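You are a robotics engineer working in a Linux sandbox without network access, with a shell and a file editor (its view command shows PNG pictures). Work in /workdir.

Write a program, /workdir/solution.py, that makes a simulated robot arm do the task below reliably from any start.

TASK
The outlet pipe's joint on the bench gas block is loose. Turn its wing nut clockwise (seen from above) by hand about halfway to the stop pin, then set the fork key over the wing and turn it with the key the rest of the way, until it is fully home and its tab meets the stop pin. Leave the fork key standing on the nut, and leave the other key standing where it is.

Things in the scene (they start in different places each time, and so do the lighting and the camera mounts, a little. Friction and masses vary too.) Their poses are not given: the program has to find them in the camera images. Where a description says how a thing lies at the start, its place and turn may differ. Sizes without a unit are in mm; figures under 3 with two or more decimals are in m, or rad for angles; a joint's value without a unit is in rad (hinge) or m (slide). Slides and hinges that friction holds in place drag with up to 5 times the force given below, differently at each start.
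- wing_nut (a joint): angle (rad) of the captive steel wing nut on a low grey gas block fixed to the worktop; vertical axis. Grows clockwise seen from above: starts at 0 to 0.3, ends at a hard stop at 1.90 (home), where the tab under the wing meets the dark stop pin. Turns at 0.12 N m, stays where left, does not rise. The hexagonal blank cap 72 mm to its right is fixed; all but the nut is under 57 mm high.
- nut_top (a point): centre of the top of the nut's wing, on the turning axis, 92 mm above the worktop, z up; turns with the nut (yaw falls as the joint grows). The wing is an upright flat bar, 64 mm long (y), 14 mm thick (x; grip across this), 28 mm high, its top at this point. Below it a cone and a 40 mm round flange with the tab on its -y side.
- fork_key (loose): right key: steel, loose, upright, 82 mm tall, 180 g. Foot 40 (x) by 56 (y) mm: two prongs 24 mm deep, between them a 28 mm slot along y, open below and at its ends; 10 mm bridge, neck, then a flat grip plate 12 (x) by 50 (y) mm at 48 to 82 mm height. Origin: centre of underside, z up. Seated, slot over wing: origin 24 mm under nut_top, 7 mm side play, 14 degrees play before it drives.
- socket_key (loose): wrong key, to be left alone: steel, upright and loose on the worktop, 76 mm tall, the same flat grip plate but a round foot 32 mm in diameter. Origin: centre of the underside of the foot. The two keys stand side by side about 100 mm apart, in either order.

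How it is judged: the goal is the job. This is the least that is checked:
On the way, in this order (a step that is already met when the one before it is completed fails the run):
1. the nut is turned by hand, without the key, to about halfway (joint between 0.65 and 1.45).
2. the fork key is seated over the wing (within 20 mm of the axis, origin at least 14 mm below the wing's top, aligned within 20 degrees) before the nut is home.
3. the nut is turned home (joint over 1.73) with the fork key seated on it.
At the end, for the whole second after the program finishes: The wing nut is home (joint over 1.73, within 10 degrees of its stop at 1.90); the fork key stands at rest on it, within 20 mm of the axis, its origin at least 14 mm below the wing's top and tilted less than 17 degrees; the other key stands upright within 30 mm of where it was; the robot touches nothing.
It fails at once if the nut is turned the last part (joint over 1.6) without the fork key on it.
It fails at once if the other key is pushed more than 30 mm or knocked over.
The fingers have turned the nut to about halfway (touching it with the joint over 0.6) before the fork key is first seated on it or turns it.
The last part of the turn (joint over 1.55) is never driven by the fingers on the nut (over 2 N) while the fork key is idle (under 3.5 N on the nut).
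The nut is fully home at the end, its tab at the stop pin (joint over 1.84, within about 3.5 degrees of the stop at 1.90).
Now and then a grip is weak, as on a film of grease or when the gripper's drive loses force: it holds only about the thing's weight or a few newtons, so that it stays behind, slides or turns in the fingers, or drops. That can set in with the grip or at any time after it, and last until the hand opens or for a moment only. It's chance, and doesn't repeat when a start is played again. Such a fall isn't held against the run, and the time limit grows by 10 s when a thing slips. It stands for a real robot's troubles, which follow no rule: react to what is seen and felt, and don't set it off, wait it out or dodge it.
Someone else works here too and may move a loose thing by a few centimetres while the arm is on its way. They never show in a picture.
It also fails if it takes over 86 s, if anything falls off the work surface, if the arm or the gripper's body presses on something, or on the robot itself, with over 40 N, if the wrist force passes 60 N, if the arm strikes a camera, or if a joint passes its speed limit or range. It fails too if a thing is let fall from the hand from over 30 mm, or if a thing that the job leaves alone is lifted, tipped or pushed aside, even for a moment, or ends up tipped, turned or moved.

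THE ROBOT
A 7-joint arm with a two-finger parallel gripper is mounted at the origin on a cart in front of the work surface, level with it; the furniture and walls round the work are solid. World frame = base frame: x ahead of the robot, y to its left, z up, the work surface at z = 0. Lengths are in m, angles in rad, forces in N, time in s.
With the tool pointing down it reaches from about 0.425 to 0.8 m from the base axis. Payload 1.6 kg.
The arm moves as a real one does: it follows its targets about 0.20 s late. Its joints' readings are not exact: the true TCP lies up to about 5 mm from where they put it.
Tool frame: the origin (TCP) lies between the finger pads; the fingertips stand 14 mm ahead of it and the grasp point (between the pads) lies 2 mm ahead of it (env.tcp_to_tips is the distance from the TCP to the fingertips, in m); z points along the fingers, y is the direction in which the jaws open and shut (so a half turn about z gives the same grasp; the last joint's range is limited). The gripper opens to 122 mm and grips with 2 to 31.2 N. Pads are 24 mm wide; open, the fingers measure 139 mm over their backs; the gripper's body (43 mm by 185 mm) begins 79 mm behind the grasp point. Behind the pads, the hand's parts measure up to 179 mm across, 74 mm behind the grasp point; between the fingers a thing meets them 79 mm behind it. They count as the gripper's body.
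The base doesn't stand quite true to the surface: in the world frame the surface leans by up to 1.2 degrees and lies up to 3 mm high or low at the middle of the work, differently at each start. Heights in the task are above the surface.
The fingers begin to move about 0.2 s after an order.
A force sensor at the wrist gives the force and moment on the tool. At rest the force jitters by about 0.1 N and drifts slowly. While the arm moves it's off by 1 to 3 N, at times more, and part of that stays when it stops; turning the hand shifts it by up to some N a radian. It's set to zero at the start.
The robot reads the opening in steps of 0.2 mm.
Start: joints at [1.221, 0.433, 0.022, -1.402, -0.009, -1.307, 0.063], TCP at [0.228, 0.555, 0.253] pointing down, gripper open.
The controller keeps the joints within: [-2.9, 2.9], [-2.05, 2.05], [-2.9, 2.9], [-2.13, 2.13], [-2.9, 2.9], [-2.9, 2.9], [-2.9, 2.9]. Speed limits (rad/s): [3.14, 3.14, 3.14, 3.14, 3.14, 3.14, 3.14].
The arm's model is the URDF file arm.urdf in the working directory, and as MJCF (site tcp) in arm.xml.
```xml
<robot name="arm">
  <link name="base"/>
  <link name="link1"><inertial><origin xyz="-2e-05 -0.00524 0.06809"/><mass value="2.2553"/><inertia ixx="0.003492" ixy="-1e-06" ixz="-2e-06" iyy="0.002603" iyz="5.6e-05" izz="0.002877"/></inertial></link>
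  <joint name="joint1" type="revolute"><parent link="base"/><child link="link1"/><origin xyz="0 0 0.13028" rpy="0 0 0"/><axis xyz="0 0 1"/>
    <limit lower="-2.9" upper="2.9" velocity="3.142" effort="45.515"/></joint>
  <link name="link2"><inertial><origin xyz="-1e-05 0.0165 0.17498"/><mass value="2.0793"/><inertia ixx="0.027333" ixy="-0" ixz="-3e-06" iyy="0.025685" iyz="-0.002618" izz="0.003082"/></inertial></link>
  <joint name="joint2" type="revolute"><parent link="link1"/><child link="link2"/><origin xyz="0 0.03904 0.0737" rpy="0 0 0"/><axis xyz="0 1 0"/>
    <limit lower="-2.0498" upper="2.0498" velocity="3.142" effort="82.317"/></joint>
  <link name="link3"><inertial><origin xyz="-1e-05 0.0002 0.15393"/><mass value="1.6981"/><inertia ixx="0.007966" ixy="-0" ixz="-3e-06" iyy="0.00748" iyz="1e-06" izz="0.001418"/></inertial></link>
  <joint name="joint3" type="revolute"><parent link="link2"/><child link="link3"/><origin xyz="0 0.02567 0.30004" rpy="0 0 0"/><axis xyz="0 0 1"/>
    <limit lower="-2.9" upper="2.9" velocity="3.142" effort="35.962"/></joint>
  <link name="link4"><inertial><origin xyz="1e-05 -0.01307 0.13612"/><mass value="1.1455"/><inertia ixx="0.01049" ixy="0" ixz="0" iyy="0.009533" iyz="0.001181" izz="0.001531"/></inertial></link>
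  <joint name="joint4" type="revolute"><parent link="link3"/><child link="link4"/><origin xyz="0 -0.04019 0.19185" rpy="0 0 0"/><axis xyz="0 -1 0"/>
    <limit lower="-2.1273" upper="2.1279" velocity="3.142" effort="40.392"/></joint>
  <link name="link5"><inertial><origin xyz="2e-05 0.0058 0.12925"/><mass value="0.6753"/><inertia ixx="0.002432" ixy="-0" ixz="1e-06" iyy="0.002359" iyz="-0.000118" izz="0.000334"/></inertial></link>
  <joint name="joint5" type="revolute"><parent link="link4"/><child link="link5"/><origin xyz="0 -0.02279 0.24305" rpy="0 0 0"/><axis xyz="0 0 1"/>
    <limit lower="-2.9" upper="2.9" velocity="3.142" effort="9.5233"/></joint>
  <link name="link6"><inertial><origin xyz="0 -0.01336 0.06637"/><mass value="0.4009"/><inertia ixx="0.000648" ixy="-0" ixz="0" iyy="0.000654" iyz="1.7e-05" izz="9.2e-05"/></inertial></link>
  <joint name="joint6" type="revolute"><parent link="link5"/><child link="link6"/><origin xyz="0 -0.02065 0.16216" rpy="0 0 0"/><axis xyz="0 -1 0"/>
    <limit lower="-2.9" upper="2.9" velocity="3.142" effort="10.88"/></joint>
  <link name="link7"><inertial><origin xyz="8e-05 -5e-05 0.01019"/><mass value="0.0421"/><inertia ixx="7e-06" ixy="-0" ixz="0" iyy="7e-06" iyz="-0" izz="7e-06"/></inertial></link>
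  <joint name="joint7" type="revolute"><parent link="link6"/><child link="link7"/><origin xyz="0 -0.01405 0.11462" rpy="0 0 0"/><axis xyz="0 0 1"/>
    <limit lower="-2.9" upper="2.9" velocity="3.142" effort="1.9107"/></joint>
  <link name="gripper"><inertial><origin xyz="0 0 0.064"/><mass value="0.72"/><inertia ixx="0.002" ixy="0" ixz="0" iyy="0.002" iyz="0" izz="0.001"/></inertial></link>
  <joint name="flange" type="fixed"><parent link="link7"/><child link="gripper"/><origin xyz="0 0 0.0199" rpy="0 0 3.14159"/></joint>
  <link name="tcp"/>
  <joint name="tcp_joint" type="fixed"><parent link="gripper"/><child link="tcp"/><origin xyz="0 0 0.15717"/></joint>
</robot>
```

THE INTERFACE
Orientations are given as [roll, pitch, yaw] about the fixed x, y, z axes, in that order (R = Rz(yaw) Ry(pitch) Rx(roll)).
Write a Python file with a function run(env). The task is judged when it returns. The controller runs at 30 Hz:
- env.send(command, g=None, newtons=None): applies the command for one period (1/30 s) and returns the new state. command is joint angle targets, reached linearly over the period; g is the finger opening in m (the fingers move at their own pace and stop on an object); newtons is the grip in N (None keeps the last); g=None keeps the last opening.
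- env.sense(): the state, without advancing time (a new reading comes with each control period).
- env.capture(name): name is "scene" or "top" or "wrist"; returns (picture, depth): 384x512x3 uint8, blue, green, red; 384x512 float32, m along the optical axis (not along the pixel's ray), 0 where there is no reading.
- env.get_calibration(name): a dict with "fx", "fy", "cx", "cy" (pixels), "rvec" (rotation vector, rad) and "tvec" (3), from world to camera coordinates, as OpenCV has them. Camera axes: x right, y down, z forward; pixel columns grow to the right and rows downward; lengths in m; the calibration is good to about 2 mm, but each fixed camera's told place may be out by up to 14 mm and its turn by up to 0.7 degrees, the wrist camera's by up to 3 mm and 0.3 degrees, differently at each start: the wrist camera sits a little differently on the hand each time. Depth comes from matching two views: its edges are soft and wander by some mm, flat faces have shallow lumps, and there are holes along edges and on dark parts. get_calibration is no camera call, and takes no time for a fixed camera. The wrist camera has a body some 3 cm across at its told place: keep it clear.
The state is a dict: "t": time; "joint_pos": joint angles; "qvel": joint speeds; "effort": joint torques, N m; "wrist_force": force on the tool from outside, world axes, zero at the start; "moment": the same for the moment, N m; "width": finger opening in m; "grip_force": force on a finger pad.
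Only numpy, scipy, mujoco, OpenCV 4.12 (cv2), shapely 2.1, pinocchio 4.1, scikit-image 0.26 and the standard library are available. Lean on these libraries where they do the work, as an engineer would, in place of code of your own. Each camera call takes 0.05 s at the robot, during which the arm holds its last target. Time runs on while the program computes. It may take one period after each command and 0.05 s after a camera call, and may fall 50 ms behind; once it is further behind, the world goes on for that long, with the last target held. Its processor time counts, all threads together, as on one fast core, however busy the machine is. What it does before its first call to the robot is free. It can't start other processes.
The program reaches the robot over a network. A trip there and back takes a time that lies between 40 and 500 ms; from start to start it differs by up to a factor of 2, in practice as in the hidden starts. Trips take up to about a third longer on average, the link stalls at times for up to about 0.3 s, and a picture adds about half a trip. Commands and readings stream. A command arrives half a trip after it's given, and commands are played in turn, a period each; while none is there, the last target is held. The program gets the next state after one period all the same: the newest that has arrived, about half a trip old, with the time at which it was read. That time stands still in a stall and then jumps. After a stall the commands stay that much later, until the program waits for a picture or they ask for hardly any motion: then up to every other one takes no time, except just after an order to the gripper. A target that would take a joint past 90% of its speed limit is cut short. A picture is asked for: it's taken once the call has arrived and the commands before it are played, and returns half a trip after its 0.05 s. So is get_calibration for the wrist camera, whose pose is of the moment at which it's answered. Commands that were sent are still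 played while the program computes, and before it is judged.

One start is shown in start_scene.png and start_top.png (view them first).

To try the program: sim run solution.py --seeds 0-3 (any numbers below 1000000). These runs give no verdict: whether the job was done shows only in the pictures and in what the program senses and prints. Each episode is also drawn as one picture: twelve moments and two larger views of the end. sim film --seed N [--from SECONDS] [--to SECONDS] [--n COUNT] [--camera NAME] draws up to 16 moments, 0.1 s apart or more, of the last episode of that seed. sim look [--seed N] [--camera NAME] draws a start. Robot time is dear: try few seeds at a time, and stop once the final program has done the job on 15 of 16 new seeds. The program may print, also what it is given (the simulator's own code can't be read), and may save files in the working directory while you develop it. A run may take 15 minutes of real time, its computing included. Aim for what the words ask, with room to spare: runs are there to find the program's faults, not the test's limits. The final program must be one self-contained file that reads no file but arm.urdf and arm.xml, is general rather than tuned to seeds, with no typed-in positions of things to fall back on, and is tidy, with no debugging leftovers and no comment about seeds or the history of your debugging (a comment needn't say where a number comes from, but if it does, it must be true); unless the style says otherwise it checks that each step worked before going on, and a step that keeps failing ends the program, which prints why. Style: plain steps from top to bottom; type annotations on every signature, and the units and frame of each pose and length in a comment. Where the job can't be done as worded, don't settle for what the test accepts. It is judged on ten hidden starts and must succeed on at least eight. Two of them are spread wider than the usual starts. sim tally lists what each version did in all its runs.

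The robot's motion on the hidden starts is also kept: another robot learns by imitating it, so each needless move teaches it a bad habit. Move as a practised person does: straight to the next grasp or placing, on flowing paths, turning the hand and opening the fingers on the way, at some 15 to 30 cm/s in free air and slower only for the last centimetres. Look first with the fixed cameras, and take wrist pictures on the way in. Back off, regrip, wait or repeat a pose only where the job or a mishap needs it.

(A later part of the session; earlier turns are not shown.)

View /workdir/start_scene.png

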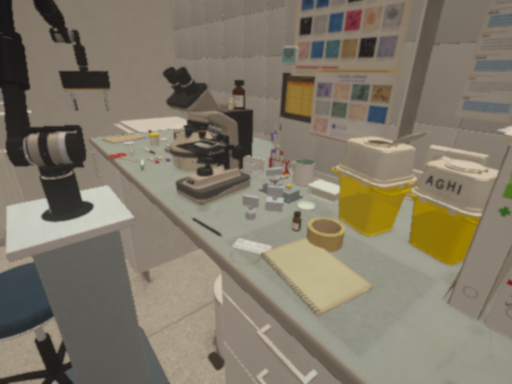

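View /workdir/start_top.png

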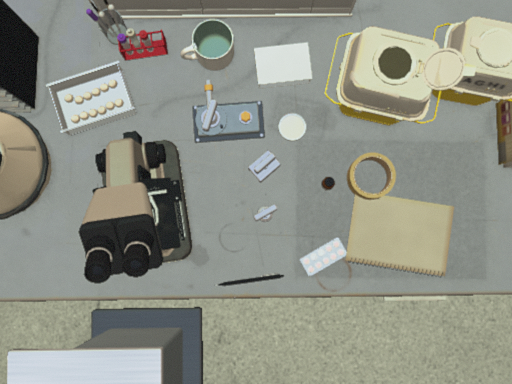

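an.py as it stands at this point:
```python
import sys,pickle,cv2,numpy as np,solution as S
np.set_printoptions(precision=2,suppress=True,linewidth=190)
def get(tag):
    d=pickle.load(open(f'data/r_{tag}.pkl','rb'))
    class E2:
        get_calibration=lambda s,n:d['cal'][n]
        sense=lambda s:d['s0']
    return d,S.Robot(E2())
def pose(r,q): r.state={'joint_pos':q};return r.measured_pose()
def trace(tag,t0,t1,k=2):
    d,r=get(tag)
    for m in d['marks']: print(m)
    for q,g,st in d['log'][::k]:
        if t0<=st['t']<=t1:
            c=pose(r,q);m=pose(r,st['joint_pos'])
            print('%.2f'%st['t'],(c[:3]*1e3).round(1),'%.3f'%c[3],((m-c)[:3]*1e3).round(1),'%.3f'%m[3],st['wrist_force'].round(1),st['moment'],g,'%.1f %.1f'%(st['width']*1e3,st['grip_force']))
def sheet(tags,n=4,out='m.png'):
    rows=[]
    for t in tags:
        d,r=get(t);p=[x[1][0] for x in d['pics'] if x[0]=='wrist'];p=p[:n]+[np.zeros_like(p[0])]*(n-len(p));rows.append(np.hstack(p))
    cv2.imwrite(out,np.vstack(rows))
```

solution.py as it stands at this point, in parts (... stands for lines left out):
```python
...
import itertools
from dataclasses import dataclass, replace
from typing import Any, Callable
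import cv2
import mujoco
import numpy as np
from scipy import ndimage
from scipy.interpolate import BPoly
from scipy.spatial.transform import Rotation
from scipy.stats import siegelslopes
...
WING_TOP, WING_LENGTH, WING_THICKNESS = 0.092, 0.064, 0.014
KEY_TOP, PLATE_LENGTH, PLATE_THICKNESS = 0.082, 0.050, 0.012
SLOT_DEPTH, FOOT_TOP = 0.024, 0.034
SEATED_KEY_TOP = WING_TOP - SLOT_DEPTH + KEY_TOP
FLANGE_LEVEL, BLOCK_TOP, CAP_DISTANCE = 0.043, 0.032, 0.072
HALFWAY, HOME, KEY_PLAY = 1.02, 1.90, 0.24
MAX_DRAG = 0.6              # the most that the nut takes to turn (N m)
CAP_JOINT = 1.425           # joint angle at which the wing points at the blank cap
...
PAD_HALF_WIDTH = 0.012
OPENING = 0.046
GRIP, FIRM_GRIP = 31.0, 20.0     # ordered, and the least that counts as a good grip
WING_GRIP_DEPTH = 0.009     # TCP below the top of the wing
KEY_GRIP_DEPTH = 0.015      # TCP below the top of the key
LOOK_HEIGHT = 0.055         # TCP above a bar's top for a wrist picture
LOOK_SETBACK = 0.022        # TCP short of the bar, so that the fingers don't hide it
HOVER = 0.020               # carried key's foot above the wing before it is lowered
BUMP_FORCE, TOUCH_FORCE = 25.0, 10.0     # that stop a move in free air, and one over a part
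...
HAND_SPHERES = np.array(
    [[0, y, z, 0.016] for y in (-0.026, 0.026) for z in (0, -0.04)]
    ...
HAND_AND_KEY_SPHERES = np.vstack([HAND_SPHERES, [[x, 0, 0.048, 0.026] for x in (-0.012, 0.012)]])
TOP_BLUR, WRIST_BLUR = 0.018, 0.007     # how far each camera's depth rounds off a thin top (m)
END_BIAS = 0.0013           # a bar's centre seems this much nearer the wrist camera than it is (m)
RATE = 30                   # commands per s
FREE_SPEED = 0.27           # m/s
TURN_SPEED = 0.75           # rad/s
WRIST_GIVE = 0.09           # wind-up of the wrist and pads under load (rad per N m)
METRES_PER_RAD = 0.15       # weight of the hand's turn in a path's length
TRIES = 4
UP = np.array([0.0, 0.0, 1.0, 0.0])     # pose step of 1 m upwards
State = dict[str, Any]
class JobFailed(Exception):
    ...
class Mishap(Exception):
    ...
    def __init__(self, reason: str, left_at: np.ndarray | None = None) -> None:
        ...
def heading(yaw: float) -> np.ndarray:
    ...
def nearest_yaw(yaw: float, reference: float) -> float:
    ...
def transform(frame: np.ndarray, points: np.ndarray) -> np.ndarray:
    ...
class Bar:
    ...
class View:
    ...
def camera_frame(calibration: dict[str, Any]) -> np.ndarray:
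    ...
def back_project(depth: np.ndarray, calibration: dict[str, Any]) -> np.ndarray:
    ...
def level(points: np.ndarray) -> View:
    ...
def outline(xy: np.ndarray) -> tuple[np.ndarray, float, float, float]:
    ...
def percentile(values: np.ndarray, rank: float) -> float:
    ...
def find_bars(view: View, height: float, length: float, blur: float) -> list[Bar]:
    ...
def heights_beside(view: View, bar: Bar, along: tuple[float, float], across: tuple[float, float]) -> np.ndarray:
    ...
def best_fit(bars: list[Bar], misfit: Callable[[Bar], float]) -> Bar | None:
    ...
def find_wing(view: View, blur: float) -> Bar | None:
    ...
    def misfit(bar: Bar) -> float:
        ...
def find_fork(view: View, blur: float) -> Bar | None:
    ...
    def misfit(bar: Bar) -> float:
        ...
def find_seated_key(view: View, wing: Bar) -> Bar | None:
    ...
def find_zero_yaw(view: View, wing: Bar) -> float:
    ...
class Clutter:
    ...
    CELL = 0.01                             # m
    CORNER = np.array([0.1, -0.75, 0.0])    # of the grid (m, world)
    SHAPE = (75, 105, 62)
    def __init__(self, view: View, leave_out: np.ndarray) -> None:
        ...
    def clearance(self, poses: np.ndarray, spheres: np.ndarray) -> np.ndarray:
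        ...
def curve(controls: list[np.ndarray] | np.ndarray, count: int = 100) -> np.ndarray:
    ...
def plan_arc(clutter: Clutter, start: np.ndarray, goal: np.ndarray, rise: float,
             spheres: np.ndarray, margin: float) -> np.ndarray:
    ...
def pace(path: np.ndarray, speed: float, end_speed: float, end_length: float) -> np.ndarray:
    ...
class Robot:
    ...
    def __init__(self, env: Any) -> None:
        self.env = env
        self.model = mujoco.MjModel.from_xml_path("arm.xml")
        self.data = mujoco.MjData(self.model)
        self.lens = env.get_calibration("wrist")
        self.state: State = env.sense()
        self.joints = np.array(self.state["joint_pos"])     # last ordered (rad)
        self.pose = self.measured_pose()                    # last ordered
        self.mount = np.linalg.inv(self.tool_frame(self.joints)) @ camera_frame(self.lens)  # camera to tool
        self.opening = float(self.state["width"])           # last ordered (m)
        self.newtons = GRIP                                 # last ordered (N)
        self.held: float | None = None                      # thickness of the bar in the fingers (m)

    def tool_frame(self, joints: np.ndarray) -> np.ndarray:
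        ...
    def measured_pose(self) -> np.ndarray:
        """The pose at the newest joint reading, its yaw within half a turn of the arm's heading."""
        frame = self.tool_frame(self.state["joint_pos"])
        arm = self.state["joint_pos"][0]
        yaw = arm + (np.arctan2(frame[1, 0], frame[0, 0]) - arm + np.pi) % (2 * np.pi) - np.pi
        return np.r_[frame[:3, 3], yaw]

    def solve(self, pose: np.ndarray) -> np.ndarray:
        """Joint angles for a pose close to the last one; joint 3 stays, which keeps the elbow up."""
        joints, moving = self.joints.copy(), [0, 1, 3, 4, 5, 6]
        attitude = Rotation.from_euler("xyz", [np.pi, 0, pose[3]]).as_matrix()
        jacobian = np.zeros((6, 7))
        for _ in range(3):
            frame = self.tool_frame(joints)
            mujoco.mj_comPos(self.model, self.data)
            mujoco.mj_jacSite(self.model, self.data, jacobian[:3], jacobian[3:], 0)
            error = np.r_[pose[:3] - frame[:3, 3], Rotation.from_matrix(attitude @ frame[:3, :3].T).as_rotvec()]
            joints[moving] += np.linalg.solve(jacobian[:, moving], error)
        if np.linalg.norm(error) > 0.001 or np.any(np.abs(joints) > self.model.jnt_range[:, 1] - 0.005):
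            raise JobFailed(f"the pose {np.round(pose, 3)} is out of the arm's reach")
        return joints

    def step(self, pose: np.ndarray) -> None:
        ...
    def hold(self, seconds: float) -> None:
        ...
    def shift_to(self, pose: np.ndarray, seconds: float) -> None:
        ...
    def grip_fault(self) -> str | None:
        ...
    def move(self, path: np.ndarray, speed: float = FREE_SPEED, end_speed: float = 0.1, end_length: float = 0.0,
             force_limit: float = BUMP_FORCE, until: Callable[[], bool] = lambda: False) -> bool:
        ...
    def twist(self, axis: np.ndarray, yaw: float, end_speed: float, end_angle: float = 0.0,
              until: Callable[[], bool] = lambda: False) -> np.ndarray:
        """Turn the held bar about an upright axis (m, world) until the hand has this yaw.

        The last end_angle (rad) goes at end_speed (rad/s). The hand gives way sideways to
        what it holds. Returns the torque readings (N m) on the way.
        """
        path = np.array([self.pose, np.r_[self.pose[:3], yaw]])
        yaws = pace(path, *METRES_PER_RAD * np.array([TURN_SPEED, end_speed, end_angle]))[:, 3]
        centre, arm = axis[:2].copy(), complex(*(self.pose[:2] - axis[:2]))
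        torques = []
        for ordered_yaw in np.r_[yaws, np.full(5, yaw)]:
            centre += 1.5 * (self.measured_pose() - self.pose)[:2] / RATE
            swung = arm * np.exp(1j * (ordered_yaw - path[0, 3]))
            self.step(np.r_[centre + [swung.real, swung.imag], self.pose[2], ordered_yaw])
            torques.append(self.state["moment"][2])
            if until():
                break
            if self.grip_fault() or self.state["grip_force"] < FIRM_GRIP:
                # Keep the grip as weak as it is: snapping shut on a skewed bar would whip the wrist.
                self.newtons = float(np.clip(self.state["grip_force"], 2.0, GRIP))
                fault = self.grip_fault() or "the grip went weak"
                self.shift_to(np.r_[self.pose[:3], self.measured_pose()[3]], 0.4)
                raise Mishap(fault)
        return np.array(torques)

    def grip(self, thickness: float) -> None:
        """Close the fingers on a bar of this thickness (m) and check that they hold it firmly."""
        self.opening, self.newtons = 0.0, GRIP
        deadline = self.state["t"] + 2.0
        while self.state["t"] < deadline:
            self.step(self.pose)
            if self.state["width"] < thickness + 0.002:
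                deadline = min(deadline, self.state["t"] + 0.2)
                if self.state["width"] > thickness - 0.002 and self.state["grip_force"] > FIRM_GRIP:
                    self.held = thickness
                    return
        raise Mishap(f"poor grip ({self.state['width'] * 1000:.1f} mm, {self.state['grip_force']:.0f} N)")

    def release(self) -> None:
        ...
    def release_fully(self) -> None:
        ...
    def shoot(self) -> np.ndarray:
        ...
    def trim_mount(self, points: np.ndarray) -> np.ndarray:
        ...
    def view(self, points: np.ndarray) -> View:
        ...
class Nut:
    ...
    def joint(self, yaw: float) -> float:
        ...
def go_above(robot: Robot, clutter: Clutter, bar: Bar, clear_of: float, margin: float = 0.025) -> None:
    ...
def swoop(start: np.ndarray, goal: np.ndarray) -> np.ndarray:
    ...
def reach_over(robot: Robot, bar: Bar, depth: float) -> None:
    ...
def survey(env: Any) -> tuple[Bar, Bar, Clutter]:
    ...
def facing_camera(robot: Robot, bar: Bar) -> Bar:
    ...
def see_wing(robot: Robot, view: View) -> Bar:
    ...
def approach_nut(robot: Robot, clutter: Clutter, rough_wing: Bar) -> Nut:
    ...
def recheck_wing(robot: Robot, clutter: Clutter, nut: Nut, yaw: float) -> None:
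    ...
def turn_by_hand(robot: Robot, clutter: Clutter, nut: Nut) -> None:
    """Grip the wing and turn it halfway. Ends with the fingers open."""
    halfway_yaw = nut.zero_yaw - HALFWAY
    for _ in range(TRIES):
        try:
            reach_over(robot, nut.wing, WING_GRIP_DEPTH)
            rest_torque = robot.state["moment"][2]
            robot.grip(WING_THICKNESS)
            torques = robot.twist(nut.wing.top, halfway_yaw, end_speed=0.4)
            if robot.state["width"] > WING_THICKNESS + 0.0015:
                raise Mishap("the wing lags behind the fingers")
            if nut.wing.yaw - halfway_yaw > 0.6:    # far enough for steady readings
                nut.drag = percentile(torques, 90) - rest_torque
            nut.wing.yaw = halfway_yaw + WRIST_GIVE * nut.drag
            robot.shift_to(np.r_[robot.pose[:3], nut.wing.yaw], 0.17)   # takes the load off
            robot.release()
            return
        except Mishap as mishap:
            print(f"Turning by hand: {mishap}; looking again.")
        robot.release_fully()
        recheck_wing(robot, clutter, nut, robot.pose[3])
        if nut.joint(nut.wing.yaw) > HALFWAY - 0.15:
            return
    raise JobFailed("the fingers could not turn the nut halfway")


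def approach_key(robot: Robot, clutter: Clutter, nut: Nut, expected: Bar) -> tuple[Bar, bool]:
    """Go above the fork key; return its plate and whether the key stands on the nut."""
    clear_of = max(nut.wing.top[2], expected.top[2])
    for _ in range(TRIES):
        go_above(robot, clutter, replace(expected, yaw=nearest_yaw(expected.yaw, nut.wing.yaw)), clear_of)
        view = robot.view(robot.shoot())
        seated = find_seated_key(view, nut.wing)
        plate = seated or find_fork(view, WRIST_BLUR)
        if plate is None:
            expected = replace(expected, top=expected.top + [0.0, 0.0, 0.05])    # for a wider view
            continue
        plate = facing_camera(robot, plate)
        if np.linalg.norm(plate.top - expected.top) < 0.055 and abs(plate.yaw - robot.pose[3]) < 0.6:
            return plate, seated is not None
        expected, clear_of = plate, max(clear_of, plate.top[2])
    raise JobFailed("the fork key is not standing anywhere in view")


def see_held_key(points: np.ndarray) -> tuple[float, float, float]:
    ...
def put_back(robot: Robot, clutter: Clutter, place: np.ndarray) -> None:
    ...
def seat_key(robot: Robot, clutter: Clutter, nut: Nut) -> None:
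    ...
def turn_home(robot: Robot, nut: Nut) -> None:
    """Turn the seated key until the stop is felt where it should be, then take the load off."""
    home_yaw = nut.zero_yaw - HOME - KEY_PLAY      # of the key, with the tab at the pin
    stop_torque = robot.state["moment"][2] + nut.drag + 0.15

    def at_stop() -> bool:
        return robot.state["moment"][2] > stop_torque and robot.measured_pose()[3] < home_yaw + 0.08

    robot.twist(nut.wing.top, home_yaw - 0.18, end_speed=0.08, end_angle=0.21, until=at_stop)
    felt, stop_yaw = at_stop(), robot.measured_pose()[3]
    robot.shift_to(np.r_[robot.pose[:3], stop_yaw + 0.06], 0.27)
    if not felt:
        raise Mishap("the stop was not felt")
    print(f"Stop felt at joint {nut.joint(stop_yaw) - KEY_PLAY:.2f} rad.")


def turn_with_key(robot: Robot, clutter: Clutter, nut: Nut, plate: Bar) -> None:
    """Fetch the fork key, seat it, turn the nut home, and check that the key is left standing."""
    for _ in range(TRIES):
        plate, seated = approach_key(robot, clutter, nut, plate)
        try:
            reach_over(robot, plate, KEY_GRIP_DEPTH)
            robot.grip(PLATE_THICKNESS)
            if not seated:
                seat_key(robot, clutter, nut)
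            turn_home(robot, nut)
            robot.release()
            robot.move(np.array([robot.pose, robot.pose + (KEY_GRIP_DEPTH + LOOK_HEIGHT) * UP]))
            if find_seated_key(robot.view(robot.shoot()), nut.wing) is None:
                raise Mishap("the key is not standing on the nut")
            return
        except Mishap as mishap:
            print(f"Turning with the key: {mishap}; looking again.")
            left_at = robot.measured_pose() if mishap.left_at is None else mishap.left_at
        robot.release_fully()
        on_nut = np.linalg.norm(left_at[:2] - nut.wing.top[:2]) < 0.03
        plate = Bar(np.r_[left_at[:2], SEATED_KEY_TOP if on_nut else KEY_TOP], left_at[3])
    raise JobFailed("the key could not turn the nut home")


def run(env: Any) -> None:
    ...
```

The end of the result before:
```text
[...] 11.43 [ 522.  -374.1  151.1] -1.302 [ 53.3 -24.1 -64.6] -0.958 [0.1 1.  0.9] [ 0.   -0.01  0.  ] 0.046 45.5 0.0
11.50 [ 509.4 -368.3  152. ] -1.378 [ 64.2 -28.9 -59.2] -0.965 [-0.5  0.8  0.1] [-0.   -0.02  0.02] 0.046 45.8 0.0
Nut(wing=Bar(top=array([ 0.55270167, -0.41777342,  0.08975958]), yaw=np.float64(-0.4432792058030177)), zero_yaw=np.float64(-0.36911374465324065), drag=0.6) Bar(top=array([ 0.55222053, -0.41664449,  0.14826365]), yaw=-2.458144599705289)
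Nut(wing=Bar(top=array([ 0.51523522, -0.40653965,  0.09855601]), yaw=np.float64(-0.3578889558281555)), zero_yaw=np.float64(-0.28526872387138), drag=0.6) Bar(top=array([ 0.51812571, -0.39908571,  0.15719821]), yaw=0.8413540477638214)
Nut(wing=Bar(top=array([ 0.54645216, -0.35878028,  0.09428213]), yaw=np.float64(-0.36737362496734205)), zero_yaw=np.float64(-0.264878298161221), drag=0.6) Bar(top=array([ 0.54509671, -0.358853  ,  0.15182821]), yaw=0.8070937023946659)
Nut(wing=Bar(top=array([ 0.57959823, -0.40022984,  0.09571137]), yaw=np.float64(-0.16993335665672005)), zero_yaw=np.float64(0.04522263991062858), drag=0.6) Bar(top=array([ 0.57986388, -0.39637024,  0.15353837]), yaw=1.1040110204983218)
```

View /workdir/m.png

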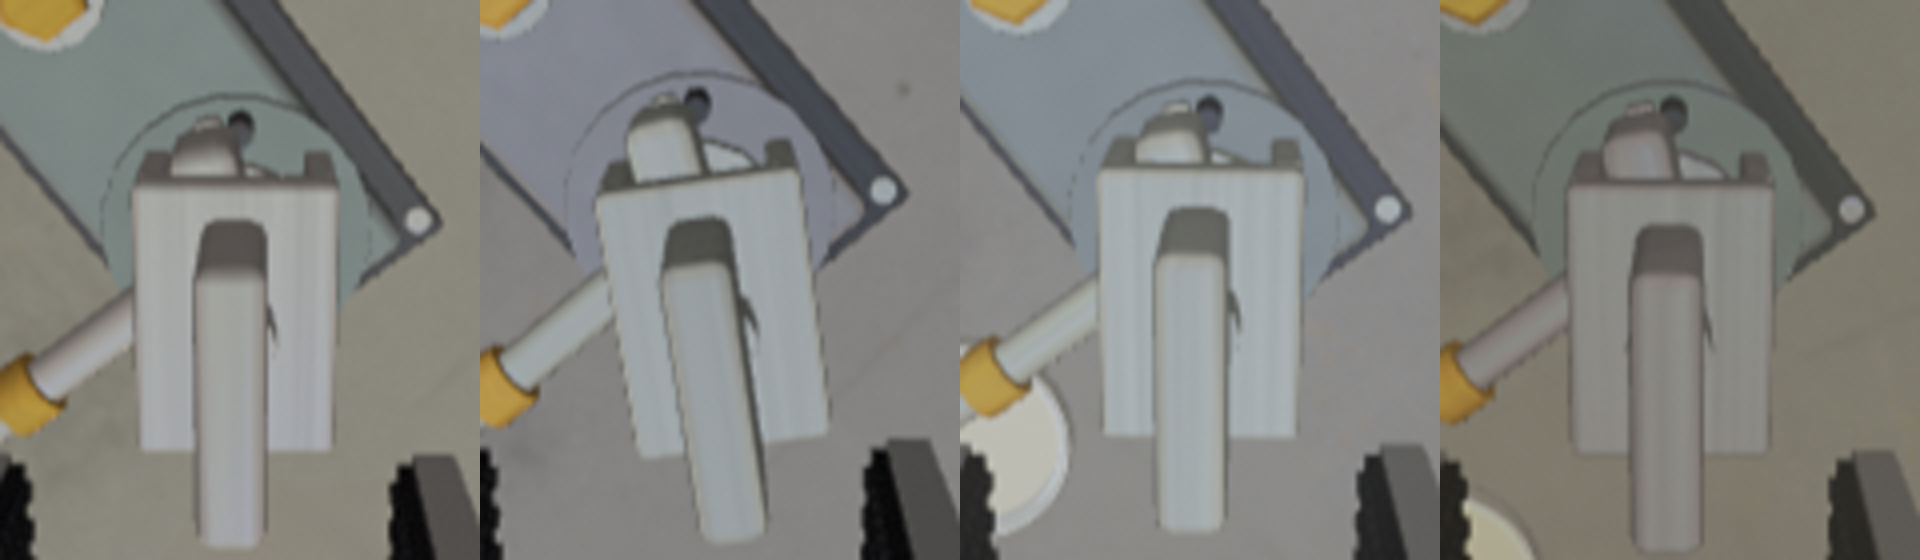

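```bash
cd /workdir; python - <<'E'
s=open('solution.py').read()
def rep(a,b):
    global s
    assert s.count(a)==1,a
    s=s.replace(a,b)
rep('''            rest_torque = robot.state["moment"][2]
''','')
rep("percentile(torques, 90) - rest_torque","percentile(torques, 90)")
rep('torques.append(self.state["moment"][2])','torques.append(self.torque())')
rep('''        self.opening, self.newtons = 0.0, GRIP
''','''        self.opening, self.newtons = 0.0, GRIP
        self.rest_torque = float(self.state["moment"][2])
''')
rep("        self.held: float","        self.rest_torque = 0.0                              # read before the fingers last closed (N m)\n        self.held: float")
rep('''    def solve(self''','''    def torque(self) -> float:
        """How hard the held part resists a clockwise turn (N m)."""
        return float(self.state["moment"][2]) - self.rest_torque

    def solve(self''')
rep('''    stop_torque = robot.state["moment"][2] + nut.drag + 0.15
''','')
rep('robot.state["moment"][2] > stop_torque and','robot.torque() > nut.drag + 0.15 and')
rep('''            if not seated:
                seat_key''','''            if seated:
                robot.shift_to(np.r_[nut.wing.top[:2], robot.pose[2:]], 0.4)    # centres it on the axis
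            else:
                seat_key''')
rep('''            if find_seated_key(robot.view(robot.shoot()), nut.wing) is None:
                raise Mishap("the key is not standing on the nut")
''','''            left = find_seated_key(robot.view(robot.shoot()), nut.wing)
            if left is None or np.linalg.norm((left.top - nut.wing.top)[:2]) > 0.014:
                raise Mishap("the key is not standing squarely on the nut")
''')
open('solution.py','w').write(s)
E
cp keep/* data/; python -c "
from an import *
import re
for t,tm in [('0.36435',8.2),('0.33466',5.7),('0.36437',6.2),('0.33679',6.0),('0.36181',5.3),('0.34458',6.2)]:
    d,r=get(t);k=eval(re.search(r'array\((\[.*?\])',[m for m in d['marks'] if m[0]=='approach_key'][0][3]).group(1))
    s=min(d['log'],key=lambda l:abs(l[2]['t']-tm))[2];p=pose(r,s['joint_pos']);print(t,p,np.array(k),np.linalg.norm(p[:2]-k[:2]),np.linalg.norm(p[:3]-np.r_[k[:2],0]))
d,r=get('0.34054');T=np.array([l[2]['t'] for l in d['log']]);P=np.array([pose(r,l[2]['joint_pos']) for l in d['log']]);W=[l[2]['width'] for l in d['log']]
tt=np.arange(0,T[-1],.2);X=np.array([np.interp(tt,T,c) for c in P.T]).T
for t,a,b in zip(tt,X,X[1:]): print('%.1f:%d/%.1f'%(t,np.linalg.norm(b[:3]-a[:3])*500,abs(b[3]-a[3])*5),end='  ')
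"; cat solution.py
```

```text
0.36435 [ 0.57 -0.35  0.09 -0.05] [ 0.4  -0.36  0.08] 0.1705034447192906 0.19492358917706698
0.33466 [ 0.53 -0.32  0.27 -0.35] [ 0.42 -0.35  0.08] 0.11581982151475316 0.297541128726523
0.36437 [ 0.54 -0.4   0.19 -0.39] [ 0.36 -0.31  0.09] 0.19854596842113056 0.2714669609167756
0.33679 [ 0.57 -0.36  0.19 -0.41] [ 0.45 -0.35  0.09] 0.11663492957640884 0.22113035333406958
0.36181 [ 0.55 -0.31  0.24 -0.17] [ 0.45 -0.46  0.08] 0.1807465873653491 0.297597184156203
0.34458 [ 0.46 -0.4   0.18 -0.34] [ 0.45 -0.31  0.08] 0.09305087524119485 0.20579927087481087
0.0:0/0.0  0.2:0/0.0  0.4:0/0.0  0.6:0/0.0  0.8:0/0.0  1.0:1/0.0  1.2:19/0.1  1.4:27/0.3  1.6:26/0.3  1.8:26/0.3  2.0:26/0.4  2.2:26/0.4  2.4:26/0.4  2.6:26/0.4  2.8:26/0.4  3.0:25/0.4  3.2:25/0.4  3.4:25/0.4  3.6:25/0.4  3.8:25/0.4  4.0:26/0.4  4.2:26/0.4  4.4:26/0.4  4.6:26/0.3  4.8:26/0.3  5.0:26/0.3  5.2:26/0.2  5.4:25/0.2  5.6:21/0.1  5.8:12/0.0  6.0:5/0.0  6.2:1/0.0  6.4:0/0.0  6.6:0/0.0  6.8:0/0.0  7.0:3/0.2  7.2:10/0.4  7.4:9/0.2  7.6:5/0.1  7.8:4/0.0  8.0:3/0.0  8.2:0/0.0  8.4:0/0.0  8.6:0/0.0  8.8:0/0.0  9.0:0/0.1  9.2:0/0.7  9.4:0/1.0  9.6:0/0.9  9.8:0/0.6  10.0:0/0.2  10.2:0/0.2  10.4:1/0.1  10.6:11/0.1  10.8:22/0.4  11.0:23/0.6  11.2:24/0.7  11.4:24/0.7  11.6:20/0.6  11.8:11/0.3  12.0:1/0.0  12.2:1/0.0  12.4:0/0.0  12.6:0/0.0  12.8:1/0.1  13.0:9/0.2  13.2:11/0.1  13.4:7/0.0  13.6:5/0.0  13.8:3/0.0  14.0:0/0.0  14.2:0/0.0  14.4:0/0.0  14.6:0/0.0  14.8:1/0.0  15.0:8/0.0  15.2:19/0.2  15.4:25/0.5  15.6:26/0.7  15.8:24/0.7  16.0:24/0.7  16.2:21/0.6  16.4:9/0.3  16.6:2/0.1  16.8:2/0.1  17.0:0/0.0  17.2:0/0.0  17.4:0/0.0  17.6:5/0.0  17.8:3/0.0  18.0:3/0.0  18.2:3/0.0  18.4:2/0.0  18.6:1/0.0  18.8:0/0.0  19.0:0/0.5  19.2:0/0.8  19.4:0/1.0  19.6:0/1.0  19.8:0/1.0  20.0:0/0.7  20.2:0/0.4  20.4:0/0.2  20.6:0/0.1  20.8:0/0.1  21.0:0/0.1  21.2:0/0.1  21.4:0/0.1  21.6:3/0.1  21.8:1/0.1  22.0:12/0.0  22.2:14/0.0  """Turn the gas block's wing nut halfway by hand, then home with the fork key.

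Units are m, rad, N and s. Unless a comment says otherwise, positions are in the world (base)
frame and heights are above the worktop. A pose is [x, y, z, yaw] of the TCP with the fingers
pointing down; yaw is the heading of the tool's x axis, along the pads and towards the camera.
"""
import itertools
from dataclasses import dataclass, replace
from typing import Any, Callable

import cv2
import mujoco
import numpy as np
from scipy import ndimage
from scipy.interpolate import BPoly
from scipy.spatial.transform import Rotation
from scipy.stats import siegelslopes

# The parts (m; joint angles in rad, clockwise from above).
WING_TOP, WING_LENGTH, WING_THICKNESS = 0.092, 0.064, 0.014
KEY_TOP, PLATE_LENGTH, PLATE_THICKNESS = 0.082, 0.050, 0.012
SLOT_DEPTH, FOOT_TOP = 0.024, 0.034
SEATED_KEY_TOP = WING_TOP - SLOT_DEPTH + KEY_TOP
FLANGE_LEVEL, BLOCK_TOP, CAP_DISTANCE = 0.043, 0.032, 0.072
HALFWAY, HOME, KEY_PLAY = 1.02, 1.90, 0.24
MAX_DRAG = 0.6              # the most that the nut takes to turn (N m)
CAP_JOINT = 1.425           # joint angle at which the wing points at the blank cap

# The hand (m, N).
PAD_HALF_WIDTH = 0.012
OPENING = 0.046
GRIP, FIRM_GRIP = 31.0, 20.0     # ordered, and the least that counts as a good grip
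WING_GRIP_DEPTH = 0.009     # TCP below the top of the wing
KEY_GRIP_DEPTH = 0.015      # TCP below the top of the key
LOOK_HEIGHT = 0.055         # TCP above a bar's top for a wrist picture
LOOK_SETBACK = 0.022        # TCP short of the bar, so that the fingers don't hide it
HOVER = 0.020               # carried key's foot above the wing before it is lowered
BUMP_FORCE, TOUCH_FORCE = 25.0, 10.0     # that stop a move in free air, and one over a part

# Spheres [x, y, z, radius] round the hand and round a carried key's foot (m, tool frame).
HAND_SPHERES = np.array(
    [[0, y, z, 0.016] for y in (-0.026, 0.026) for z in (0, -0.04)]
    + [[0, y, z, 0.026] for y in np.linspace(-0.07, 0.07, 5) for z in (-0.095, -0.135)]
    + [[0.08, 0.009, -0.137, 0.025], [0, 0, -0.2, 0.04], [0, 0, -0.29, 0.065]])
HAND_AND_KEY_SPHERES = np.vstack([HAND_SPHERES, [[x, 0, 0.048, 0.026] for x in (-0.012, 0.012)]])

TOP_BLUR, WRIST_BLUR = 0.018, 0.007     # how far each camera's depth rounds off a thin top (m)
END_BIAS = 0.0013           # a bar's centre seems this much nearer the wrist camera than it is (m)
RATE = 30                   # commands per s
FREE_SPEED = 0.27           # m/s
TURN_SPEED = 0.75           # rad/s
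WRIST_GIVE = 0.09           # wind-up of the wrist and pads under load (rad per N m)
METRES_PER_RAD = 0.15       # weight of the hand's turn in a path's length
TRIES = 4
UP = np.array([0.0, 0.0, 1.0, 0.0])     # pose step of 1 m upwards

State = dict[str, Any]


class JobFailed(Exception):
    """The job can't go on."""


class Mishap(Exception):
    """A step went wrong in a way that looking and gripping again can mend."""

    def __init__(self, reason: str, left_at: np.ndarray | None = None) -> None:
        super().__init__(reason)
        self.left_at = left_at      # pose at which the part was left, if the hand has moved on since


def heading(yaw: float) -> np.ndarray:
    """Level unit vector [x, y] at this yaw."""
    return np.array([np.cos(yaw), np.sin(yaw)])


def nearest_yaw(yaw: float, reference: float) -> float:
    """The yaw, give or take half turns, that is closest to the reference."""
    return reference + (yaw - reference + np.pi / 2) % np.pi - np.pi / 2


def transform(frame: np.ndarray, points: np.ndarray) -> np.ndarray:
    """Apply a 4x4 rigid transform to points (..., 3)."""
    return points @ frame[:3, :3].T + frame[:3, 3]


# ---------------------------------------------------------------- seeing

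@dataclass
class Bar:
    """An upright flat bar: the nut's wing or a key's grip plate."""
    top: np.ndarray         # centre of its top face (m, world)
    yaw: float              # heading of its long side (rad, world)


@dataclass
class View:
    """A depth picture, pixel by pixel."""
    points: np.ndarray      # rows x columns x 3 (m, world)
    height: np.ndarray      # above the worktop (m), NaN where the hand hides the scene


def camera_frame(calibration: dict[str, Any]) -> np.ndarray:
    """4x4 transform from camera to world."""
    to_camera = np.eye(4)
    to_camera[:3, :3] = Rotation.from_rotvec(np.ravel(calibration["rvec"])).as_matrix()
    to_camera[:3, 3] = np.ravel(calibration["tvec"])
    return np.linalg.inv(to_camera)


def back_project(depth: np.ndarray, calibration: dict[str, Any]) -> np.ndarray:
    """Each pixel's point (m, camera frame); a hole takes the nearest reading's depth."""
    nearest = ndimage.distance_transform_edt(depth <= 0, return_distances=False, return_indices=True)
    depth = depth[tuple(nearest)]
    rows, columns = np.indices(depth.shape)
    return np.dstack([(columns - calibration["cx"]) / calibration["fx"] * depth,
                      (rows - calibration["cy"]) / calibration["fy"] * depth, depth])


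def level(points: np.ndarray) -> View:
    """Fit the worktop's plane to a picture's points (m, world) and measure heights from it."""
    low = points[::4, ::4].reshape(-1, 3)
    low = low[(np.abs(low[:, 2]) < 0.04) & (low[:, 0] > 0.2)]
    if len(low) < 200:
        raise JobFailed("the worktop is not in view")
    design = np.c_[low[:, :2], np.ones(len(low))]
    plane = np.array([0.0, 0.0, np.median(low[:, 2])])
    for tolerance in (0.015, 0.008, 0.005, 0.004, 0.003):
        inside = np.abs(low[:, 2] - design @ plane) < tolerance
        plane = np.linalg.lstsq(design[inside], low[inside, 2], rcond=None)[0]
    return View(points, points[..., 2] - points[..., :2] @ plane[:2] - plane[2])


def outline(xy: np.ndarray) -> tuple[np.ndarray, float, float, float]:
    """Centre (m), yaw (rad), length and thickness (m) of the rectangle that the points fill."""
    cells = np.unique(np.round(xy, 3), axis=0)
    variance, axes = np.linalg.eigh(np.cov(cells.T))
    thickness, length = np.sqrt(12 * np.abs(variance))
    return cells.mean(axis=0), float(np.arctan2(axes[1, 1], axes[0, 1])), length, thickness


def percentile(values: np.ndarray, rank: float) -> float:
    """Percentile of the values that are numbers, 0 if there are none."""
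    values = values[np.isfinite(values)]
    return float(np.percentile(values, rank)) if len(values) else 0.0


def find_bars(view: View, height: float, length: float, blur: float) -> list[Bar]:
    """Bars of this height and length (m); blur (m) is how far the depth may round off a top."""
    bars = []
    labels, _ = ndimage.label(view.height > height - 0.022)
    for label, box in enumerate(ndimage.find_objects(labels), start=1):
        blob = labels[box] == label
        if blob.sum() < 30:
            continue
        top = percentile(view.height[box][blob], 90)
        if not height - blur - 0.002 < top < height + 0.008:
            continue
        face = view.points[box][blob & (view.height[box] > top - blur)]
        if len(face) < 20:
            continue
        centre, yaw, seen_length, thickness = outline(face[:, :2])
        if not (length - 0.008 - blur < seen_length < length + 0.008 and thickness < 0.022):
            continue
        bars.append(Bar(np.r_[centre, percentile(face[:, 2], 75)], yaw))
    return bars


def heights_beside(view: View, bar: Bar, along: tuple[float, float], across: tuple[float, float]) -> np.ndarray:
    """Median heights (m), lowest first, of the four patches at these distances (m) from a bar's centre."""
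    offset = view.points[..., :2] - bar.top[:2]
    u, v = offset @ heading(bar.yaw), offset @ heading(bar.yaw + np.pi / 2)
    zone = ((np.abs(u) > along[0]) & (np.abs(u) < along[1]) & (np.abs(v) > across[0]) & (np.abs(v) < across[1])
            & np.isfinite(view.height))
    quadrant = 2 * (u[zone] > 0) + (v[zone] > 0)
    return np.sort([np.median(view.height[zone][quadrant == index]) for index in np.unique(quadrant)] or [np.inf])


def best_fit(bars: list[Bar], misfit: Callable[[Bar], float]) -> Bar | None:
    """The bar within the arm's reach that has the least misfit (m), if that is small."""
    bars = [bar for bar in bars if 0.35 < np.hypot(*bar.top[:2]) < 0.82]
    misfits = [misfit(bar) for bar in bars]
    return bars[int(np.argmin(misfits))] if bars and min(misfits) < 0.02 else None


def find_wing(view: View, blur: float) -> Bar | None:
    """The bar of the wing's size that has the flange close beside it and the block beyond."""
    def misfit(bar: Bar) -> float:
        flange = heights_beside(view, bar, (0.0, 0.02), (0.012, 0.024))
        block = heights_beside(view, bar, (0.0, 0.025), (0.027, 0.035))[-2:]
        return np.abs(flange - FLANGE_LEVEL).mean() + np.abs(block - BLOCK_TOP).mean()
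    return best_fit(find_bars(view, WING_TOP, WING_LENGTH, blur), misfit)


def find_fork(view: View, blur: float) -> Bar | None:
    """The grip plate that has the fork's square foot under its corners and the worktop beyond."""
    def misfit(bar: Bar) -> float:
        foot = heights_beside(view, bar, (0.010, 0.025), (0.011, 0.019))
        worktop = heights_beside(view, bar, (0.0, 0.025), (0.027, 0.035))[:3]
        return np.abs(foot - FOOT_TOP).mean() + np.abs(worktop).mean()
    return best_fit(find_bars(view, KEY_TOP, PLATE_LENGTH, blur), misfit)


def find_seated_key(view: View, wing: Bar) -> Bar | None:
    """The fork key's plate, if the key stands on the wing."""
    return best_fit(find_bars(view, SEATED_KEY_TOP, PLATE_LENGTH, WRIST_BLUR),
                    lambda bar: float(np.linalg.norm(bar.top[:2] - wing.top[:2])))


def find_zero_yaw(view: View, wing: Bar) -> float:
    """The wing's yaw (rad, world) at joint 0, from where the blank cap is seen."""
    offset = view.points[..., :2] - wing.top[:2]
    sides = [np.linalg.norm(offset - CAP_DISTANCE * heading(wing.yaw + 0.15 - CAP_JOINT + side), axis=2) < 0.028
             for side in (0.0, np.pi)]
    side = max(sides, key=lambda mask: percentile(view.height[mask], 50))
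    cap = side & (view.height > percentile(view.height[side], 97) - 0.003)
    centre = outline(offset[cap])[0] if cap.sum() > 50 else np.zeros(2)
    if abs(np.linalg.norm(centre) - CAP_DISTANCE) > 0.006:
        raise JobFailed("the blank cap is not beside the nut")
    return nearest_yaw(np.arctan2(centre[1], centre[0]) + CAP_JOINT, wing.yaw)


# ---------------------------------------------------------------- planning

class Clutter:
    """Distance to the things on the bench, each taken as solid down to the worktop."""
    CELL = 0.01                             # m
    CORNER = np.array([0.1, -0.75, 0.0])    # of the grid (m, world)
    SHAPE = (75, 105, 62)

    def __init__(self, view: View, leave_out: np.ndarray) -> None:
        """Map the view, without the key that stands at leave_out (m, world)."""
        xy, height = view.points[..., :2].reshape(-1, 2), view.height.ravel()
        cells = np.round((xy - self.CORNER[:2]) / self.CELL).astype(int)
        is_key = (np.linalg.norm(xy - leave_out[:2], axis=1) < 0.04) & (height < KEY_TOP + 0.01)
        use = np.all((cells >= 0) & (cells < self.SHAPE[:2]), axis=1) & (height > 0.02) & ~is_key
        tops = np.full(self.SHAPE[:2], -1.0)
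        np.maximum.at(tops, tuple(cells[use].T), height[use])
        free = np.arange(self.SHAPE[2]) * self.CELL > tops[..., None] + self.CELL / 2
        self.distance = ndimage.distance_transform_edt(free, sampling=self.CELL)
        self.shift = np.zeros(3)    # from the top camera's idea of a place to the arm's (m)

    def clearance(self, poses: np.ndarray, spheres: np.ndarray) -> np.ndarray:
        """The gap (m) between the clutter and the spheres (tool frame) at each pose."""
        cos, sin = np.cos(poses[..., 3:]), np.sin(poses[..., 3:])
        x, y, z, radius = spheres.T
        offsets = np.stack([cos * x + sin * y, sin * x - cos * y, -z + 0 * cos], axis=-1)
        cells = (poses[..., None, :3] + offsets - self.shift - self.CORNER) / self.CELL
        distance = ndimage.map_coordinates(self.distance, np.moveaxis(cells, -1, 0), order=1, mode="nearest")
        return (distance - radius).min(axis=-1)


def curve(controls: list[np.ndarray] | np.ndarray, count: int = 100) -> np.ndarray:
    """Poses along the Bezier curve with these control poses."""
    return BPoly(np.asarray(controls)[:, None], [0, 1])(np.linspace(0, 1, count))


def plan_arc(clutter: Clutter, start: np.ndarray, goal: np.ndarray, rise: float,
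             spheres: np.ndarray, margin: float) -> np.ndarray:
    """A short path that first rises straight up (m) and keeps the margin (m) where it can."""
    clear = start + rise * UP
    span = np.linalg.norm((goal - clear)[:3])
    arches = span * np.array([0.0, 0.15, 0.3, 0.45, 0.6])
    options = np.array([[clear, clear + early * (goal - clear) + first * UP,
                         clear + late * (goal - clear) + second * UP, goal]
                        for early, late, first, second in itertools.product(
                            (0.0,) if rise else (0.0, 0.3), (0.7, 1.0), arches + rise, arches)])
< truncated lines 274-407 >
... self.pose)[:2] / RATE
            swung = arm * np.exp(1j * (ordered_yaw - path[0, 3]))
            self.step(np.r_[centre + [swung.real, swung.imag], self.pose[2], ordered_yaw])
            torques.append(self.torque())
            if until():
                break
            if self.grip_fault() or self.state["grip_force"] < FIRM_GRIP:
                # Keep the grip as weak as it is: snapping shut on a skewed bar would whip the wrist.
                self.newtons = float(np.clip(self.state["grip_force"], 2.0, GRIP))
                fault = self.grip_fault() or "the grip went weak"
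                self.shift_to(np.r_[self.pose[:3], self.measured_pose()[3]], 0.4)
                raise Mishap(fault)
        return np.array(torques)

    def grip(self, thickness: float) -> None:
        """Close the fingers on a bar of this thickness (m) and check that they hold it firmly."""
        self.opening, self.newtons = 0.0, GRIP
        self.rest_torque = float(self.state["moment"][2])
        deadline = self.state["t"] + 2.0
        while self.state["t"] < deadline:
            self.step(self.pose)
            if self.state["width"] < thickness + 0.002:
                deadline = min(deadline, self.state["t"] + 0.2)
                if self.state["width"] > thickness - 0.002 and self.state["grip_force"] > FIRM_GRIP:
                    self.held = thickness
                    return
        raise Mishap(f"poor grip ({self.state['width'] * 1000:.1f} mm, {self.state['grip_force']:.0f} N)")

    def release(self) -> None:
        """Open the fingers, and give them the head start they need before the arm moves."""
        self.held, self.opening = None, OPENING
        self.hold(0.13)

    def release_fully(self) -> None:
        """Open the fingers and wait until they are open, as a part may be caught between them."""
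        self.release()
        for _ in range(2 * RATE):
            if self.state["width"] > OPENING - 0.015:
                return
            self.step(self.pose)
        raise JobFailed("the fingers do not open")

    def shoot(self) -> np.ndarray:
        """Take a wrist picture as the arm arrives, and return its points (m, tool frame)."""
        self.hold(0.2)
        for _ in range(RATE):
            # What is left of this gap closes while the request for the picture is on its way.
            if np.linalg.norm((self.measured_pose() - self.pose)[:3]) < 0.012:
                break
            self.step(self.pose)
        depth = self.env.capture("wrist")[1]
        self.state = self.env.sense()
        return transform(self.mount, back_project(depth, self.lens))

    def trim_mount(self, points: np.ndarray) -> np.ndarray:
        """Correct the camera's place by the open pads in a picture; return its corrected points."""
        x, y, z = np.moveaxis(points, -1, 0)
        at_pads = (z > -0.03) & (z < 0.005) & (np.abs(x) < 0.03) & (np.abs(y) < self.state["width"] / 2 + 0.02)
        left, right = at_pads & (y > 0), at_pads & (y < 0)
        error = np.array([percentile(x[at_pads], 90) - PAD_HALF_WIDTH,
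                          (percentile(y[left], 5) + percentile(y[right], 95)) / 2, 0.0])
        if np.linalg.norm(error) > 0.006:
            raise JobFailed("the wrist camera does not see the fingers where they should be")
        self.mount[:3, 3] -= error
        return points - error

    def view(self, points: np.ndarray) -> View:
        """The scene in the picture just taken (points in m, tool frame), without the hand."""
        view = level(transform(self.tool_frame(self.state["joint_pos"]), points))
        hand = cv2.dilate((points[..., 2] < 0.022).astype(np.uint8), np.ones((7, 7), np.uint8))
        view.height[hand > 0] = np.nan
        return view


# ---------------------------------------------------------------- the job's steps


@dataclass
class Nut:
    """What is known of the wing nut."""
    wing: Bar
    zero_yaw: float         # the wing's yaw at joint 0 (rad, world)
    drag: float = MAX_DRAG  # torque that turns it (N m)

    def joint(self, yaw: float) -> float:
        """The joint angle (rad) at which the wing has this yaw."""
        return self.zero_yaw - yaw


def go_above(robot: Robot, clutter: Clutter, bar: Bar, clear_of: float, margin: float = 0.025) -> None:
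    """Lift the fingertips over the level clear_of (m, world), and go on to look at a bar."""
    goal = np.r_[bar.top[:2] - LOOK_SETBACK * heading(bar.yaw), bar.top[2] + LOOK_HEIGHT, bar.yaw]
    rise = max(0.0, clear_of + robot.env.tcp_to_tips + 0.007 - robot.pose[2])
    robot.opening = OPENING
    robot.move(plan_arc(clutter, robot.pose, goal, rise, HAND_SPHERES, margin))


def swoop(start: np.ndarray, goal: np.ndarray) -> np.ndarray:
    """A path down to a pose that lines up early and ends straight down."""
    drop = start[2] - goal[2]
    return curve([start, goal + 0.9 * drop * UP, goal + 0.65 * drop * UP, goal])


def reach_over(robot: Robot, bar: Bar, depth: float) -> None:
    """Lower the open fingers round a bar until the TCP is this deep (m) under its top."""
    robot.move(swoop(robot.pose, np.r_[bar.top, bar.yaw] - depth * UP),
               speed=0.15, end_speed=0.05, end_length=0.025, force_limit=TOUCH_FORCE)


def survey(env: Any) -> tuple[Bar, Bar, Clutter]:
    """Find the wing, the fork key's plate and the clutter with the top camera."""
    calibration = env.get_calibration("top")
    for _ in range(TRIES):
        view = level(transform(camera_frame(calibration), back_project(env.capture("top")[1], calibration)))
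        wing, fork = find_wing(view, TOP_BLUR), find_fork(view, TOP_BLUR)
        if wing and fork:
            wing.top[2], fork.top[2] = WING_TOP, KEY_TOP
            # Of the two ways to hold the wing, take the one that leaves the wrist room to turn.
            wing.yaw = nearest_yaw(wing.yaw, np.arctan2(wing.top[1], wing.top[0]) + 0.6)
            return wing, fork, Clutter(view, fork.top)
    raise JobFailed("the top camera does not show both the wing nut and the fork key")


def facing_camera(robot: Robot, bar: Bar) -> Bar:
    """A bar from a wrist picture, its yaw the one nearest the hand's and its centre corrected."""
    yaw = nearest_yaw(bar.yaw, robot.pose[3])
    return Bar(bar.top - np.r_[END_BIAS * heading(yaw), 0.0], yaw)


def see_wing(robot: Robot, view: View) -> Bar:
    """The wing in a wrist view."""
    wing = find_wing(view, WRIST_BLUR)
    if wing is None:
        raise JobFailed("the wrist camera does not show the wing")
    return facing_camera(robot, wing)


def approach_nut(robot: Robot, clutter: Clutter, rough_wing: Bar) -> Nut:
    """Fly to the nut, measure it from close by, and line the top camera's map up with it."""
    go_above(robot, clutter, rough_wing, clear_of=0.0, margin=0.07)
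    view = robot.view(robot.trim_mount(robot.shoot()))
    wing = see_wing(robot, view)
    clutter.shift = wing.top - rough_wing.top
    return Nut(wing, find_zero_yaw(view, wing))


def recheck_wing(robot: Robot, clutter: Clutter, nut: Nut, yaw: float) -> None:
    """Look at the wing again, with the hand at this yaw."""
    go_above(robot, clutter, replace(nut.wing, yaw=yaw), clear_of=nut.wing.top[2])
    nut.wing = see_wing(robot, robot.view(robot.shoot()))


def turn_by_hand(robot: Robot, clutter: Clutter, nut: Nut) -> None:
    """Grip the wing and turn it halfway. Ends with the fingers open."""
    halfway_yaw = nut.zero_yaw - HALFWAY
    for _ in range(TRIES):
        try:
            reach_over(robot, nut.wing, WING_GRIP_DEPTH)
            robot.grip(WING_THICKNESS)
            torques = robot.twist(nut.wing.top, halfway_yaw, end_speed=0.4)
            if robot.state["width"] > WING_THICKNESS + 0.0015:
                raise Mishap("the wing lags behind the fingers")
            if nut.wing.yaw - halfway_yaw > 0.6:    # far enough for steady readings
                nut.drag = percentile(torques, 90)
            nut.wing.yaw = halfway_yaw + WRIST_GIVE * nut.drag
            robot.shift_to(np.r_[robot.pose[:3], nut.wing.yaw], 0.17)   # takes the load off
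            robot.release()
            return
        except Mishap as mishap:
            print(f"Turning by hand: {mishap}; looking again.")
        robot.release_fully()
        recheck_wing(robot, clutter, nut, robot.pose[3])
        if nut.joint(nut.wing.yaw) > HALFWAY - 0.15:
            return
    raise JobFailed("the fingers could not turn the nut halfway")


def approach_key(robot: Robot, clutter: Clutter, nut: Nut, expected: Bar) -> tuple[Bar, bool]:
    """Go above the fork key; return its plate and whether the key stands on the nut."""
    clear_of = max(nut.wing.top[2], expected.top[2])
    for _ in range(TRIES):
        go_above(robot, clutter, replace(expected, yaw=nearest_yaw(expected.yaw, nut.wing.yaw)), clear_of)
        view = robot.view(robot.shoot())
        seated = find_seated_key(view, nut.wing)
        plate = seated or find_fork(view, WRIST_BLUR)
        if plate is None:
            expected = replace(expected, top=expected.top + [0.0, 0.0, 0.05])    # for a wider view
            continue
        plate = facing_camera(robot, plate)
        if np.linalg.norm(plate.top - expected.top) < 0.055 and abs(plate.yaw - robot.pose[3]) < 0.6:
            return plate, seated is not None
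        expected, clear_of = plate, max(clear_of, plate.top[2])
    raise JobFailed("the fork key is not standing anywhere in view")


def see_held_key(points: np.ndarray) -> tuple[float, float, float]:
    """From a picture's points: x and z of the held plate's top centre (m, tool frame), and its tilt (rad)."""
    x, y, z = np.moveaxis(points, -1, 0)
    between_pads = (np.abs(y) < 0.003) & (np.abs(x) < 0.05) & (z > -0.04) & (z < 0.016)
    x, z = x[between_pads], z[between_pads]
    middle = np.abs(x) < 0.012
    if middle.sum() < 60:
        raise Mishap("the key is not upright in the fingers")
    slope, offset = siegelslopes(z[middle][::4], x[middle][::4])
    face = x[np.abs(z - offset - slope * x) < 0.003]
    if abs(slope) > 0.4:
        raise Mishap("the key is not upright in the fingers")
    centre = float(np.mean(np.percentile(face, [2, 98])))
    return centre, offset + slope * centre, float(np.arctan(slope))


def put_back(robot: Robot, clutter: Clutter, place: np.ndarray) -> None:
    """Stand the held key where it was gripped (pose), feeling for the worktop, and let go."""
    robot.move(plan_arc(clutter, robot.pose, place + 0.04 * UP, 0.03, HAND_AND_KEY_SPHERES, 0.025))
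    rest = robot.state["wrist_force"][2]
    if not robot.move(np.array([robot.pose, place]), speed=0.02,
                      until=lambda: robot.state["wrist_force"][2] > rest + 5.0):
        robot.shift_to(robot.measured_pose(), 0.13)
    robot.release_fully()


def seat_key(robot: Robot, clutter: Clutter, nut: Nut) -> None:
    """Carry the gripped key to the nut and lower its slot over the wing."""
    pick = robot.pose.copy()
    key_top = np.r_[nut.wing.top, nut.wing.yaw] + (KEY_TOP - SLOT_DEPTH) * UP   # when seated
    hover = key_top + (SLOT_DEPTH + HOVER - KEY_GRIP_DEPTH) * UP
    try:
        # A grip that weakens as the lift begins is given up while the key is still low.
        lifted = robot.move(plan_arc(clutter, pick, hover, 0.035, HAND_AND_KEY_SPHERES, 0.025),
                            until=lambda: robot.state["grip_force"] < FIRM_GRIP and robot.pose[2] < pick[2] + 0.022)
        if lifted:
            along, down, tilt = see_held_key(robot.shoot())
            along -= (KEY_TOP - SLOT_DEPTH) * np.sin(tilt)      # from the plate's top to the slot
            goal = key_top + np.r_[-along * heading(nut.wing.yaw), down + 0.001 + 0.025 * abs(tilt), 0.0]
            robot.move(swoop(robot.pose, goal), speed=0.1, end_speed=0.03, end_length=SLOT_DEPTH + 0.004,
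                       force_limit=TOUCH_FORCE)
    except Mishap as mishap:
        if robot.grip_fault():
            raise
        put_back(robot, clutter, pick)
        recheck_wing(robot, clutter, nut, nut.wing.yaw)
        raise Mishap(f"{mishap}, so the key was put back", pick) from mishap
    if not lifted:
        robot.shift_to(pick, 0.3)
        robot.hold(0.2)
        raise Mishap("the grip went weak")
    if abs(tilt) > 0.12:
        raise Mishap("the key hangs askew in the fingers")


def turn_home(robot: Robot, nut: Nut) -> None:
    """Turn the seated key until the stop is felt where it should be, then take the load off."""
    home_yaw = nut.zero_yaw - HOME - KEY_PLAY      # of the key, with the tab at the pin

    def at_stop() -> bool:
        return robot.torque() > nut.drag + 0.15 and robot.measured_pose()[3] < home_yaw + 0.08

    robot.twist(nut.wing.top, home_yaw - 0.18, end_speed=0.08, end_angle=0.21, until=at_stop)
    felt, stop_yaw = at_stop(), robot.measured_pose()[3]
    robot.shift_to(np.r_[robot.pose[:3], stop_yaw + 0.06], 0.27)
    if not felt:
        raise Mishap("the stop was not felt")
    print(f"Stop felt at joint {nut.joint(stop_yaw) - KEY_PLAY:.2f} rad.")


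def turn_with_key(robot: Robot, clutter: Clutter, nut: Nut, plate: Bar) -> None:
    """Fetch the fork key, seat it, turn the nut home, and check that the key is left standing."""
    for _ in range(TRIES):
        plate, seated = approach_key(robot, clutter, nut, plate)
        try:
            reach_over(robot, plate, KEY_GRIP_DEPTH)
            robot.grip(PLATE_THICKNESS)
            if seated:
                robot.shift_to(np.r_[nut.wing.top[:2], robot.pose[2:]], 0.4)    # centres it on the axis
            else:
                seat_key(robot, clutter, nut)
            turn_home(robot, nut)
            robot.release()
            robot.move(np.array([robot.pose, robot.pose + (KEY_GRIP_DEPTH + LOOK_HEIGHT) * UP]))
            left = find_seated_key(robot.view(robot.shoot()), nut.wing)
            if left is None or np.linalg.norm((left.top - nut.wing.top)[:2]) > 0.014:
                raise Mishap("the key is not standing squarely on the nut")
            return
        except Mishap as mishap:
            print(f"Turning with the key: {mishap}; looking again.")
            left_at = robot.measured_pose() if mishap.left_at is None else mishap.left_at
        robot.release_fully()
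        on_nut = np.linalg.norm(left_at[:2] - nut.wing.top[:2]) < 0.03
        plate = Bar(np.r_[left_at[:2], SEATED_KEY_TOP if on_nut else KEY_TOP], left_at[3])
    raise JobFailed("the key could not turn the nut home")


def run(env: Any) -> None:
    """Do the job, or print why it could not be done."""
    try:
        robot = Robot(env)
        rough_wing, rough_plate, clutter = survey(env)
        nut = approach_nut(robot, clutter, rough_wing)
        turn_by_hand(robot, clutter, nut)
        turn_with_key(robot, clutter, nut, replace(rough_plate, top=rough_plate.top + clutter.shift))
        print("Done: the nut is home and the fork key stands on it.")
    except (JobFailed, Mishap) as failure:
        print(f"Stopped: {failure}.")
```

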